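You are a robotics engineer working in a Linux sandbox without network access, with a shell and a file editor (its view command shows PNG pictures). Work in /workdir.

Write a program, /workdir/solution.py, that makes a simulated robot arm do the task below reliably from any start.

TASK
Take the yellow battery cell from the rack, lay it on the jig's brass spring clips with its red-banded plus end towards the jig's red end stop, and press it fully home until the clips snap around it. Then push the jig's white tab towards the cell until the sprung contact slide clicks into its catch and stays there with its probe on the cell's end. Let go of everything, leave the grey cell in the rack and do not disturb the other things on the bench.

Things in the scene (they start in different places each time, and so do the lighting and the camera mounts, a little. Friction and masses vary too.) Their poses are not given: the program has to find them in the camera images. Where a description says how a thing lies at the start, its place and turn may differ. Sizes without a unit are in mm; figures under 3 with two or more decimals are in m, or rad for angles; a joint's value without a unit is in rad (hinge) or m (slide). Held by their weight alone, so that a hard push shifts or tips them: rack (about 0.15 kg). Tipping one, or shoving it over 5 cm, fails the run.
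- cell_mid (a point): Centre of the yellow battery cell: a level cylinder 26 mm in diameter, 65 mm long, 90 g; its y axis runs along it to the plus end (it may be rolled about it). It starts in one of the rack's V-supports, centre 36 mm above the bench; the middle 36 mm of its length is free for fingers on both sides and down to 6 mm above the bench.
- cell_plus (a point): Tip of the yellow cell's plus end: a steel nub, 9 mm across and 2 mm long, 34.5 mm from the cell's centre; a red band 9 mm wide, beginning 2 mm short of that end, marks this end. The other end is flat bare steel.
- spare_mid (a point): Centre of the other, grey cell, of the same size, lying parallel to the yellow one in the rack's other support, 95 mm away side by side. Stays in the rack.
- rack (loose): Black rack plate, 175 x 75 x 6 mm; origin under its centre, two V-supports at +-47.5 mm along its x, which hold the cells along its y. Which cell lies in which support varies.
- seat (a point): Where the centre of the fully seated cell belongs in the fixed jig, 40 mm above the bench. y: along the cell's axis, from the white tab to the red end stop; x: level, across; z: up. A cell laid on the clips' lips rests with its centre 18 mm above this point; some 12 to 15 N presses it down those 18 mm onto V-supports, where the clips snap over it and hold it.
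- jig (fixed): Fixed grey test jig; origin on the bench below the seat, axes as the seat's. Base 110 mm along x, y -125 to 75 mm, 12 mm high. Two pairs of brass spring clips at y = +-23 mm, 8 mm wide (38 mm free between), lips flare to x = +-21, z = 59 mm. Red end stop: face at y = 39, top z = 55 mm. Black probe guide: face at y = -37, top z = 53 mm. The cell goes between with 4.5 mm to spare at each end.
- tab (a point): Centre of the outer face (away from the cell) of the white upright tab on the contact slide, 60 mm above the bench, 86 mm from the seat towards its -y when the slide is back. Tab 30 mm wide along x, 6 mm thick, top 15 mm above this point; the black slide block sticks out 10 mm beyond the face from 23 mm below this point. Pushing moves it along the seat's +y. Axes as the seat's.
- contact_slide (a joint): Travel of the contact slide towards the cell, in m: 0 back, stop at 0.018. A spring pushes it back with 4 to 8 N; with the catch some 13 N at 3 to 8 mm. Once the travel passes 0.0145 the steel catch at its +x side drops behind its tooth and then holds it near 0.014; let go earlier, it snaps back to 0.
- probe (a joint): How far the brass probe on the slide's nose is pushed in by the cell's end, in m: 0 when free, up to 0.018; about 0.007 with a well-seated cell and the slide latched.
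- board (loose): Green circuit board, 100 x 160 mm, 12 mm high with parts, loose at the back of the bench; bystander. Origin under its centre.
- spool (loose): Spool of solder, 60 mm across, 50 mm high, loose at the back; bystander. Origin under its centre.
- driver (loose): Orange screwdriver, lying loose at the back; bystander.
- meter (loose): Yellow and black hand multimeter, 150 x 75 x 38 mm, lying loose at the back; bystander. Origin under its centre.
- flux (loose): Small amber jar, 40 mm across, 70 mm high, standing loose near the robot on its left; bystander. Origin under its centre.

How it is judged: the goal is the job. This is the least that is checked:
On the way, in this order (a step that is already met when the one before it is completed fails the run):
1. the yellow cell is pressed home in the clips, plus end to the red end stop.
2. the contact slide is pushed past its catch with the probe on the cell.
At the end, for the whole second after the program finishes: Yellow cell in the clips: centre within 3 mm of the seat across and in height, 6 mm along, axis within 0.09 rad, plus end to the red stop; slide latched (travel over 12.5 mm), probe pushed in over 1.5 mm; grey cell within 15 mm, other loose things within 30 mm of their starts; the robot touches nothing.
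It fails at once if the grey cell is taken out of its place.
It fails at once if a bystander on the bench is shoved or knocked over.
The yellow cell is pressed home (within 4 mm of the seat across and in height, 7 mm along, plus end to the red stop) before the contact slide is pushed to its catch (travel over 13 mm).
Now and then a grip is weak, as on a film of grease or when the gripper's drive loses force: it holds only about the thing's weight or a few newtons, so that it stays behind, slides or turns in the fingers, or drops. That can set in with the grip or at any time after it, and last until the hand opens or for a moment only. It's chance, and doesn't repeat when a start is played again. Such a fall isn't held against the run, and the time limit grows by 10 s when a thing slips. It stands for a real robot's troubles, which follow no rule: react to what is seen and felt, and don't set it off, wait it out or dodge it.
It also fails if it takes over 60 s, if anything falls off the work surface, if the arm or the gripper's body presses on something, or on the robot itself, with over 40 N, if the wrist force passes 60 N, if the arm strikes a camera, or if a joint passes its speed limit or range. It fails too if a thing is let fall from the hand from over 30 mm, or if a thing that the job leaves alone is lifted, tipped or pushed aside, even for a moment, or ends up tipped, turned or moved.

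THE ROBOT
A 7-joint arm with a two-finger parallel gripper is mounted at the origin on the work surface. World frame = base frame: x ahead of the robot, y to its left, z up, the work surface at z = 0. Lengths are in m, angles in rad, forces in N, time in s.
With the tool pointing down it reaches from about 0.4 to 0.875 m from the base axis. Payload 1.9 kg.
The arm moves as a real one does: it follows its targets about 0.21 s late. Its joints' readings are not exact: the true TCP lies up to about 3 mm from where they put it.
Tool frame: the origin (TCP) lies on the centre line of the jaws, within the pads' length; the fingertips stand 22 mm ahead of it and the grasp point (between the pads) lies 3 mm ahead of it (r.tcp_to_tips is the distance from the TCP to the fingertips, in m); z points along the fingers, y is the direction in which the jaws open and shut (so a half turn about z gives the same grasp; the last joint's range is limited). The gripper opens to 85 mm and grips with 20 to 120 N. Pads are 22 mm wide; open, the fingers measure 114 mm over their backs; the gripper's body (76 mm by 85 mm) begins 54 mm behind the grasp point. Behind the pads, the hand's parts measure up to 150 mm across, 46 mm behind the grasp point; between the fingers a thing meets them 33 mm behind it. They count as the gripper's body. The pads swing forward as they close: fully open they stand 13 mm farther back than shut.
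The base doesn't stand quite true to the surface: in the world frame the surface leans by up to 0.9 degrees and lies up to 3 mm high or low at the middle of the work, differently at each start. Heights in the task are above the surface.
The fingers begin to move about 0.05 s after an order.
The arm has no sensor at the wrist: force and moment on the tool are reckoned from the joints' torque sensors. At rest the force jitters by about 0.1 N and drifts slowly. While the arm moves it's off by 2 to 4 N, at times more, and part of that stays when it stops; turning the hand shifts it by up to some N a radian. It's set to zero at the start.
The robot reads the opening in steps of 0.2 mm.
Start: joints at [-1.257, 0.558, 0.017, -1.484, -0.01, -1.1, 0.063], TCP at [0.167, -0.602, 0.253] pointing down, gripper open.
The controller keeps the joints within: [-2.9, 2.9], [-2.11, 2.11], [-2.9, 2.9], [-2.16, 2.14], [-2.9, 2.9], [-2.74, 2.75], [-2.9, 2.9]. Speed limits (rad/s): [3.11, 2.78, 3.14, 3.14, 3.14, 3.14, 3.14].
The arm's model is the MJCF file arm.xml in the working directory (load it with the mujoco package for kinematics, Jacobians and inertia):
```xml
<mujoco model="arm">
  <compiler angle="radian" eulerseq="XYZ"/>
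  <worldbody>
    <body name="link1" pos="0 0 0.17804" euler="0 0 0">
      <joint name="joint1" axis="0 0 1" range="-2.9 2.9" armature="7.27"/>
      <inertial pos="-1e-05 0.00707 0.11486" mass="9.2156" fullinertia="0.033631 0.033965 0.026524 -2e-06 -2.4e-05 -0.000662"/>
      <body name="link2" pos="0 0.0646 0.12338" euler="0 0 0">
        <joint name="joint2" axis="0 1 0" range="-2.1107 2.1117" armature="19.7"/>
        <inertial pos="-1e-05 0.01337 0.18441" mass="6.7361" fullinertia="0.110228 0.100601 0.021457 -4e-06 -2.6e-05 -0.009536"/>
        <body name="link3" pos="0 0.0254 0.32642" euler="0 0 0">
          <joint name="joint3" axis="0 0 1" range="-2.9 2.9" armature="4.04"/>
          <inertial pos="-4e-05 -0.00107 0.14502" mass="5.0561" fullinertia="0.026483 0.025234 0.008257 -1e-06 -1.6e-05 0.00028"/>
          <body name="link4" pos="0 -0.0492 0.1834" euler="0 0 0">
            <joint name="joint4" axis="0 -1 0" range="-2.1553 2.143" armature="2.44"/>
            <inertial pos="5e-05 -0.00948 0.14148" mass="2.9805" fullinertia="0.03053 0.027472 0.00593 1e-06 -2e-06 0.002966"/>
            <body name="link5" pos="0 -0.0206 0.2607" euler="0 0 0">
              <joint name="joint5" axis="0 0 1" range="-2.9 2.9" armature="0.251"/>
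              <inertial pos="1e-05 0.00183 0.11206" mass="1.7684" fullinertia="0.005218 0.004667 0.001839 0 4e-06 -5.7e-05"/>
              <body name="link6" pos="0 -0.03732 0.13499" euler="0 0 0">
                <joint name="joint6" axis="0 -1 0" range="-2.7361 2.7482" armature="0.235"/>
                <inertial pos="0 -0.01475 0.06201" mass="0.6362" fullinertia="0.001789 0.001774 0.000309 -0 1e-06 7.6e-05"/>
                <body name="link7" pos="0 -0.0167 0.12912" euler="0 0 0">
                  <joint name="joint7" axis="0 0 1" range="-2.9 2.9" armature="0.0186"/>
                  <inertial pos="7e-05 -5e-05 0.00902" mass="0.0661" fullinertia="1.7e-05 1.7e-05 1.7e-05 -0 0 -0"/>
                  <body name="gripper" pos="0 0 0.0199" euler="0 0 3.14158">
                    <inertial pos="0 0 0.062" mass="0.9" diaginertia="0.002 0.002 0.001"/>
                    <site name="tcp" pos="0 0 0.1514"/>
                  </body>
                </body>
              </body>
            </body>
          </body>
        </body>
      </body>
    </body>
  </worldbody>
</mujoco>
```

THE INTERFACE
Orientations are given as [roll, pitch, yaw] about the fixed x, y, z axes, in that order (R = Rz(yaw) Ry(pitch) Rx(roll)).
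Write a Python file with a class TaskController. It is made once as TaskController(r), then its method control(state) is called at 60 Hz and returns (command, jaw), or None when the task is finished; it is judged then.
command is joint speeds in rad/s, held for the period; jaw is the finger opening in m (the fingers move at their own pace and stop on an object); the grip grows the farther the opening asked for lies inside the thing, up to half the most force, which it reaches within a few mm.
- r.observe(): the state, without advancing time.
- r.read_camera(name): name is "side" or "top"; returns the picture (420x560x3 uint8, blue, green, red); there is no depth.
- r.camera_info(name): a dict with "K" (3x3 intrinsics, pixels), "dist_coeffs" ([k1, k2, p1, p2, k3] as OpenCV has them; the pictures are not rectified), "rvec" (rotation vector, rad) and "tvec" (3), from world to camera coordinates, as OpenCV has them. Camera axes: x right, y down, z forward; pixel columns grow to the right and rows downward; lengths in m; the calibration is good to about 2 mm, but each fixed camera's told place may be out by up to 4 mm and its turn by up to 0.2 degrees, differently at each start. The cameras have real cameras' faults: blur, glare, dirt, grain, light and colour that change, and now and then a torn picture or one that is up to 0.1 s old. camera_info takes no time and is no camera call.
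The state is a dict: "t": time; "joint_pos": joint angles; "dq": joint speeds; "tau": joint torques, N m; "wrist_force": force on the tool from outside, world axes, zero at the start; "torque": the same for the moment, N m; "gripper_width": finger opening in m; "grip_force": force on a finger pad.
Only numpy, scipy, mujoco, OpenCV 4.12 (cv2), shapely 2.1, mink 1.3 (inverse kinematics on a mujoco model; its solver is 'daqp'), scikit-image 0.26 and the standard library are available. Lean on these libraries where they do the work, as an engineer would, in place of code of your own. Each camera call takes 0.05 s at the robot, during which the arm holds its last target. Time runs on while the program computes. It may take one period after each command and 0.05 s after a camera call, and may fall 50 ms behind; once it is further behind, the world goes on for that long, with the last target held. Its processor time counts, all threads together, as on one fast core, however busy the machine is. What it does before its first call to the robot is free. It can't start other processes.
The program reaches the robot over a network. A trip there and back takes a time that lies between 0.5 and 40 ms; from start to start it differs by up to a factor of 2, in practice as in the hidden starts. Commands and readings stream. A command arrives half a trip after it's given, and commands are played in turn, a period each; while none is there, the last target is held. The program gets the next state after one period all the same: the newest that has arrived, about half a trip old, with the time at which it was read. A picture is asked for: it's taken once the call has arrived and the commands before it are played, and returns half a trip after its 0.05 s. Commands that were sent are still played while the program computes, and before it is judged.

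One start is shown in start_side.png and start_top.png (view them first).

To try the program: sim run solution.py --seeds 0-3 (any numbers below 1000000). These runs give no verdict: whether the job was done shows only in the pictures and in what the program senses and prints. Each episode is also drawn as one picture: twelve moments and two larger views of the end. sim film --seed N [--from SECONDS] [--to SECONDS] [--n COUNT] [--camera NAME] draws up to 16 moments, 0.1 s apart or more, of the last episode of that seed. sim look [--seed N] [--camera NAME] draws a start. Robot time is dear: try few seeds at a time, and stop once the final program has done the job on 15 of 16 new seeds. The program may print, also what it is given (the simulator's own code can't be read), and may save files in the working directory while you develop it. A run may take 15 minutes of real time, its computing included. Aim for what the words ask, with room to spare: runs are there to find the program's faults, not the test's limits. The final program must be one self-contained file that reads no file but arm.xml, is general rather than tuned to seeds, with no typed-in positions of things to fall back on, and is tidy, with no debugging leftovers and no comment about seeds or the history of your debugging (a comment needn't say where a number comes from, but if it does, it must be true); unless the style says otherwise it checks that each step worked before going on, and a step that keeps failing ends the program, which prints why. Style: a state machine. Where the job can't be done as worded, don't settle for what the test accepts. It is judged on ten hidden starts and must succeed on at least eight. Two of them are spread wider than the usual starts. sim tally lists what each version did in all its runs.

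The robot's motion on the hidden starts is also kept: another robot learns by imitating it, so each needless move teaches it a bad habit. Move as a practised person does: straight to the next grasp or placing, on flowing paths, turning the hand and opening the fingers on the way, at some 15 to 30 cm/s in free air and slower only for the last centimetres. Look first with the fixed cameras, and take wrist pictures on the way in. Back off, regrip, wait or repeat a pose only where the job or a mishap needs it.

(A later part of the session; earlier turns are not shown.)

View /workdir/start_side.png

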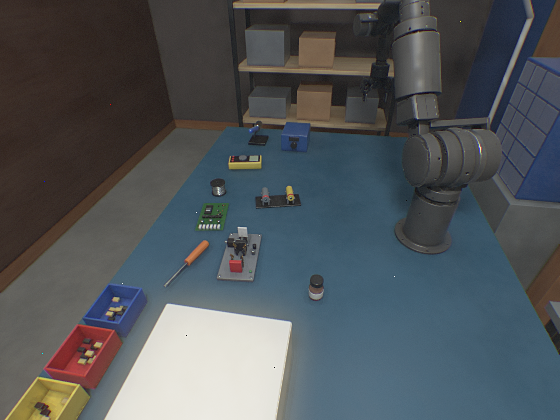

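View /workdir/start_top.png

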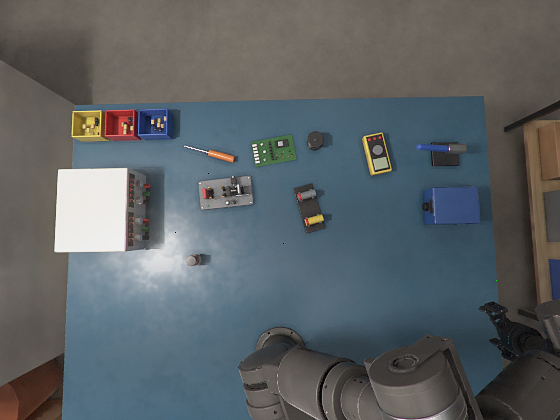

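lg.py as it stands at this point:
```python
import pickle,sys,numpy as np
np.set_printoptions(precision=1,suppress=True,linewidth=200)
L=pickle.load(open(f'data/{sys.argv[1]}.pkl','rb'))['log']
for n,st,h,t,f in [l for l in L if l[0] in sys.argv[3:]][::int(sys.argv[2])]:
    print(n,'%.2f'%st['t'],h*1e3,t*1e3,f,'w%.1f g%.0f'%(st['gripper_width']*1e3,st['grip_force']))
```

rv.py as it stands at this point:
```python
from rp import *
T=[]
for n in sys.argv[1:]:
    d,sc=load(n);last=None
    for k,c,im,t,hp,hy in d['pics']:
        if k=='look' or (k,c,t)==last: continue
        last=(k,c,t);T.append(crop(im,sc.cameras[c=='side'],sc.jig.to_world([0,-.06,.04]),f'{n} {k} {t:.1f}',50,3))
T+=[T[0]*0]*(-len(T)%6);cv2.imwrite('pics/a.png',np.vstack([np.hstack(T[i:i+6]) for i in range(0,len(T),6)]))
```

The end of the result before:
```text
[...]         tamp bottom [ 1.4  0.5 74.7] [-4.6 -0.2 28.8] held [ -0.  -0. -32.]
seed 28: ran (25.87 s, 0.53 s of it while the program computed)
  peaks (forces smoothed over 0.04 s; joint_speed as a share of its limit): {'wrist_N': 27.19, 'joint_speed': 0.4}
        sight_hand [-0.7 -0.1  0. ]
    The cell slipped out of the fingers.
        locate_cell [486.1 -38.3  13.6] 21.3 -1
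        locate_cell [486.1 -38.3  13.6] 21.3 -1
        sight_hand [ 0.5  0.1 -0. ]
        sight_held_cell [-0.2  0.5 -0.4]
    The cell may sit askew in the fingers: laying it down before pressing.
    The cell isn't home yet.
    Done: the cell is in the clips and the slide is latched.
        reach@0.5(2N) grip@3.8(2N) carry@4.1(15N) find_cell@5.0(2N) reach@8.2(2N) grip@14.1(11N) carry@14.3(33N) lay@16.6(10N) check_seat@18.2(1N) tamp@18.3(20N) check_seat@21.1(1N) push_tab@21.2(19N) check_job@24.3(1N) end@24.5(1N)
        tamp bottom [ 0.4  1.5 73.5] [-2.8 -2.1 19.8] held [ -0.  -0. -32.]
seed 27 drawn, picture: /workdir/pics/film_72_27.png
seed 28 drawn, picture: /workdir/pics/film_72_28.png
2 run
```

```bash
cd /workdir; sed -i 's/\[0,-.06,.04\]/[0,.0,.04]/' rv.py; python rv.py late24 late25 late26; python lg.py late26 3 find_cell | head -24;  python lg.py late26 2 reach grip| tail -22; python lg.py late24 2 reach grip find_cell| awk '$2>13.8 && $2<15'; sim tally | tail -8
```

View /workdir/pics/a.png

View /workdir/pics/film_70_25.png

```text
find_cell 6.24 [ 4.9 -3.2 94.2] [ 2.1  0.2 82.2] [ 1.  -0.1  2.5] w18.2 g2
find_cell 6.29 [ 6.8 -2.5 92.2] [ 2.1  0.2 82.2] [ 9.8 -1.9 41.1] w12.5 g21
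find_cell 6.34 [ 8.4 -2.  90.9] [ 2.1  0.2 82.2] [ 4.3 -1.7 14.6] w13.6 g7
find_cell 6.39 [ 5.5 -1.9 88.6] [ 2.1  0.2 82.2] [0.7 0.2 0.4] w20.5 g0
find_cell 6.44 [ 3.2 -1.9 86.1] [ 2.1  0.2 82.2] [ 0.4  0.6 -0.6] w28.0 g0
find_cell 6.49 [ 2.5 -1.7 84.6] [ 2.1  0.2 82.2] [ 0.9  0.7 -0.6] w35.4 g0
find_cell 6.54 [ 2.5 -1.5 83.7] [ 2.1  0.2 82.6] [ 0.4  0.6 -0.2] w42.8 g0
find_cell 6.64 [ 2.6 -1.2 83.4] [ 2.1  0.2 84.3] [ 0.5  0.7 -0.1] w46.0 g0
find_cell 6.69 [ 2.7 -1.1 83.3] [ 2.1  0.1 88.4] [ 0.5  0.6 -0.4] w46.0 g0
find_cell 6.74 [ 2.7 -1.  83.3] [ 2.  -0.3 94.7] [ 0.5  0.7 -0.5] w46.0 g0
find_cell 6.79 [ 2.7 -1.  83.3] [  1.7  -1.3 103.3] [ 0.7  0.6 -0.5] w46.0 g0
find_cell 6.84 [ 2.  -1.1 83.9] [  1.   -3.2 114. ] [ 0.5  0.5 -1.5] w46.0 g0
find_cell 6.89 [-0.1 -1.4 86.5] [ -0.1  -6.8 126.5] [ 0.5  0.9 -0.9] w46.0 g0
find_cell 6.94 [-2.1 -1.7 91.7] [ -1.8 -12.  139.4] [ 0.1  0.4 -1.9] w46.0 g0
find_cell 6.99 [-4.1 -2.1 99.4] [ -3.9 -18.7 151.5] [ 0.7  0.4 -2.4] w46.0 g0
find_cell 7.04 [ -5.6  -3.  109.1] [ -6.4 -26.6 162.7] [ 0.2  0.3 -1.3] w46.0 g0
find_cell 7.09 [ -6.2  -5.4 120.2] [ -9.3 -35.7 173. ] [ 0.1  2.  -0.8] w46.0 g0
find_cell 7.14 [ -7.   -9.7 131.9] [-12.4 -45.7 182.3] [ 0.9  0.6 -1.1] w46.0 g0
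find_cell 7.19 [ -8.3 -15.6 143.3] [-15.8 -56.4 190.6] [ 0.3  2.  -0.5] w46.0 g0
find_cell 7.24 [-10.2 -22.8 154.3] [-19.4 -67.7 198. ] [ 1.5  1.5 -1.1] w46.0 g0
find_cell 7.29 [-12.5 -31.2 164.6] [-23.1 -79.5 204.7] [ 0.4 -0.2 -1.2] w46.0 g0
find_cell 7.34 [-15.1 -40.5 174.2] [-27.  -91.6 210.6] [ 1.4  0.9 -0.8] w46.0 g0
find_cell 7.39 [-17.7 -50.5 183. ] [ -30.9 -103.9  215.9] [ 0.4  1.9 -0.3] w46.0 g0
find_cell 7.44 [-20.4 -61.3 191.2] [ -34.9 -116.5  220.6] [ 0.  -0.6 -0. ] w46.0 g0
reach 12.82 [18.1 -2.2 82.3] [16.9 -2.3 77.6] [0.  0.2 0.2] w46.0 g0
reach 12.86 [18.  -2.2 81.7] [16.9 -2.3 77. ] [-0.5  0.1 -0.8] w46.0 g0
reach 12.89 [17.9 -2.3 81.1] [16.8 -2.4 76.4] [-0.3 -0.4 -0.8] w46.0 g0
reach 12.93 [17.8 -2.3 80.5] [16.7 -2.4 75.8] [-0.6 -0.3 -0.2] w46.0 g0
reach 12.96 [17.8 -2.3 79.9] [16.7 -2.4 75.2] [ 0.1 -0.  -0.4] w46.0 g0
reach 12.99 [17.7 -2.3 79.3] [16.6 -2.4 74.6] [-0.1  0.2 -0.7] w46.0 g0
reach 13.03 [17.6 -2.3 78.7] [16.5 -2.4 74. ] [-0.3  0.1 -1. ] w46.0 g0
reach 13.06 [17.5 -2.3 78.1] [16.5 -2.4 73.4] [-0.2  0.5 -0.1] w46.0 g0
reach 13.09 [17.4 -2.3 77.5] [16.4 -2.4 72.8] [-0.1  0.3  0.1] w46.0 g0
reach 13.12 [17.4 -2.3 77. ] [16.4 -2.4 72.2] [0.2 0.2 0.7] w46.0 g0
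reach 13.16 [17.3 -2.4 76.4] [16.3 -2.4 71.6] [0.3 0.3 0.8] w46.0 g0
reach 13.19 [17.2 -2.4 75.8] [16.2 -2.4 71. ] [0.1 1.4 0.1] w46.0 g0
reach 13.22 [17.2 -2.4 75.2] [16.2 -2.4 70.4] [-0.1  1.2  0.4] w46.0 g0
reach 13.26 [17.1 -2.4 74.6] [16.1 -2.4 69.8] [-0.2  1.4  0.2] w46.0 g0
reach 13.29 [17.1 -2.4 74. ] [16.1 -2.4 69.2] [-0.2  1.1 -0.2] w46.0 g0
reach 13.32 [17.  -2.4 73.4] [16.  -2.4 68.6] [-0.4  0.7  0.1] w46.0 g0
reach 13.36 [17.  -2.4 72.8] [16.  -2.4 68. ] [-0.2  1.5  6.7] w46.0 g3
reach 13.39 [17.3 -2.4 72.5] [16.  -2.4 73.1] [-0.6  1.6 15.2] w46.0 g7
grip 13.43 [17.5 -2.4 72.3] [16.  -2.4 75.6] [-0.8  1.9 21.5] w46.0 g10
grip 13.46 [17.7 -2.5 72.2] [16.  -2.4 75.6] [-0.6  2.2 23.9] w46.0 g12
grip 13.49 [17.7 -2.4 72.2] [16.  -2.4 75.6] [-1.1  4.6 30.3] w44.7 g15
grip 13.53 [18.  -2.2 72.5] [16.  -2.4 75.6] [ 0.4 11.1 51.7] w40.6 g25
reach 13.82 [244.6 -17.1  48.2] [243.2 -17.4  43.3] [-0.5  0.   1.7] w46.0 g0
reach 13.86 [244.4 -17.1  47.6] [243.1 -17.5  42.7] [-0.8 -0.2  1.4] w46.0 g0
reach 13.89 [244.3 -17.1  47. ] [243.1 -17.5  42.1] [-1.1 -0.2  0.9] w46.0 g0
reach 13.93 [244.2 -17.2  46.4] [243.  -17.5  41.5] [-1.3  0.3  0.8] w46.0 g0
reach 13.96 [244.1 -17.2  45.8] [242.9 -17.6  40.9] [-0.6  1.   1.3] w46.0 g0
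reach 13.99 [244.  -17.3  45.2] [242.8 -17.6  40.3] [-0.6  1.1  0.8] w46.0 g0
reach 14.03 [244.  -17.3  44.7] [242.8 -17.6  39.7] [-1.4  1.6  9.9] w46.0 g5
reach 14.06 [244.3 -17.3  44.5] [242.8 -17.6  45. ] [-2.9  1.8 18.7] w46.0 g9
grip 14.09 [244.5 -17.3  44.5] [242.8 -17.6  47.6] [-4.   2.1 21.4] w46.0 g10
grip 14.12 [244.6 -17.3  44.5] [242.8 -17.6  47.6] [-3.9  1.9 21.2] w46.0 g10
grip 14.16 [244.7 -17.3  44.6] [242.8 -17.6  47.6] [-1.3  2.5 27.8] w44.7 g14
grip 14.19 [245.3 -17.2  44.9] [242.8 -17.6  47.6] [ 2.5  4.9 42.4] w40.1 g21
grip 14.22 [245.7 -17.   45.3] [242.8 -17.6  47.6] [ 1.3  9.8 49.3] w35.4 g25
grip 14.26 [245.7 -16.7  45.7] [242.8 -17.6  47.6] [-2.1 10.5 40.8] w30.3 g21
grip 14.29 [245.5 -16.5  45.9] [242.8 -17.6  47.6] [-3.3  8.5 25.9] w25.3 g14
grip 14.32 [245.2 -16.6  45.8] [242.8 -17.6  47.6] [-3.7  4.5 17.3] w20.2 g10
grip 14.36 [244.9 -16.6  46. ] [242.8 -17.6  47.6] [-5.3  5.6 26.1] w15.3 g13
grip 14.39 [244.8 -16.7  46.1] [242.8 -17.6  47.6] [-5.1  8.  34. ] w12.3 g17
grip 14.43 [244.7 -16.7  46.1] [242.8 -17.6  47.6] [-4.7  8.  33.5] w12.0 g17
grip 14.46 [244.7 -16.7  46.1] [242.8 -17.6  47.6] [-4.5  8.1 33.5] w12.0 g17
grip 14.49 [244.7 -16.7  46.1] [242.8 -17.6  47.6] [-4.2  8.1 33.3] w12.0 g17
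grip 14.53 [244.7 -16.7  46.1] [242.8 -17.6  47.6] [-4.1  7.9 30.2] w12.0 g15
grip 14.56 [244.7 -16.7  46.2] [242.8 -17.6  47.6] [-3.9  7.5 27.6] w12.0 g14
grip 14.59 [244.7 -16.7  46.3] [242.8 -17.6  47.6] [-3.5  7.2 26.4] w12.0 g14
grip 14.62 [244.7 -16.7  46.3] [242.8 -17.6  47.6] [-3.4  7.3 26.5] w12.0 g14
grip 14.66 [244.7 -16.7  46.2] [242.8 -17.6  47.6] [-3.3  7.3 26.4] w12.0 g14
find_cell 14.69 [244.7 -16.7  46.3] [242.8 -17.6  47.6] [-3.3  7.4 26.4] w12.0 g14
find_cell 14.72 [244.7 -16.7  46.2] [242.8 -17.6  47.6] [-3.3  7.4 26.4] w12.0 g13
find_cell 14.76 [244.7 -16.7  46.2] [242.8 -17.6  47.6] [-3.3  7.4 26.3] w12.0 g13
find_cell 14.79 [244.6 -16.8  46.1] [242.8 -17.6  47.6] [-2.8  5.6 17.5] w15.6 g9
find_cell 14.82 [244.5 -16.9  45.9] [242.8 -17.6  47.6] [-1.1  2.4  4.4] w20.4 g3
find_cell 14.86 [244.5 -16.9  45.8] [242.8 -17.6  47.6] [-0.5  1.3 -0.1] w25.3 g0
find_cell 14.89 [244.5 -16.9  45.9] [242.8 -17.6  47.6] [-0.6  1.5  1. ] w30.3 g0
find_cell 14.93 [244.5 -16.9  45.9] [242.8 -17.6  47.6] [-0.2  1.4  0.1] w35.2 g0
find_cell 14.96 [244.3 -17.   45.9] [242.8 -17.6  47.6] [-0.1  1.2  0. ] w40.3 g0
find_cell 14.99 [244.  -17.1  45.9] [242.8 -17.6  48.4] [ 0.1  1.3 -0.3] w44.9 g0
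version 9, fault_over.py: 1 runs, on seeds 20; peak wrist force 26 N, highest fall 9 mm, largest shift of a thing to be left alone 0 mm
version 10, fault_slide.py: 1 runs, on seeds 21; peak wrist force 14 N, highest fall 0 mm, largest shift of a thing to be left alone 1 mm
version 11, grab.py: 24 runs, on seeds 30-53; peak wrist force 0 N, highest fall 0 mm, largest shift of a thing to be left alone 0 mm
version 12, fault_drop.py: 1 runs, on seeds 18; peak wrist force 27 N, highest fall 70 mm, largest shift of a thing to be left alone 2 mm
version 13, fault_early.py: 2 runs, on seeds 22-23; peak wrist force 26 N, highest fall 32 mm, largest shift of a thing to be left alone 4 mm
version 14, fault_late.py: 3 runs, on seeds 24-26; peak wrist force 53 N, highest fall 37 mm, largest shift of a thing to be left alone 49 mm
version 15, fault_slide.py: 2 runs, on seeds 27-28; peak wrist force 36 N, highest fall 74 mm, largest shift of a thing to be left alone 6 mm
The program as it stands hasn't run.
```

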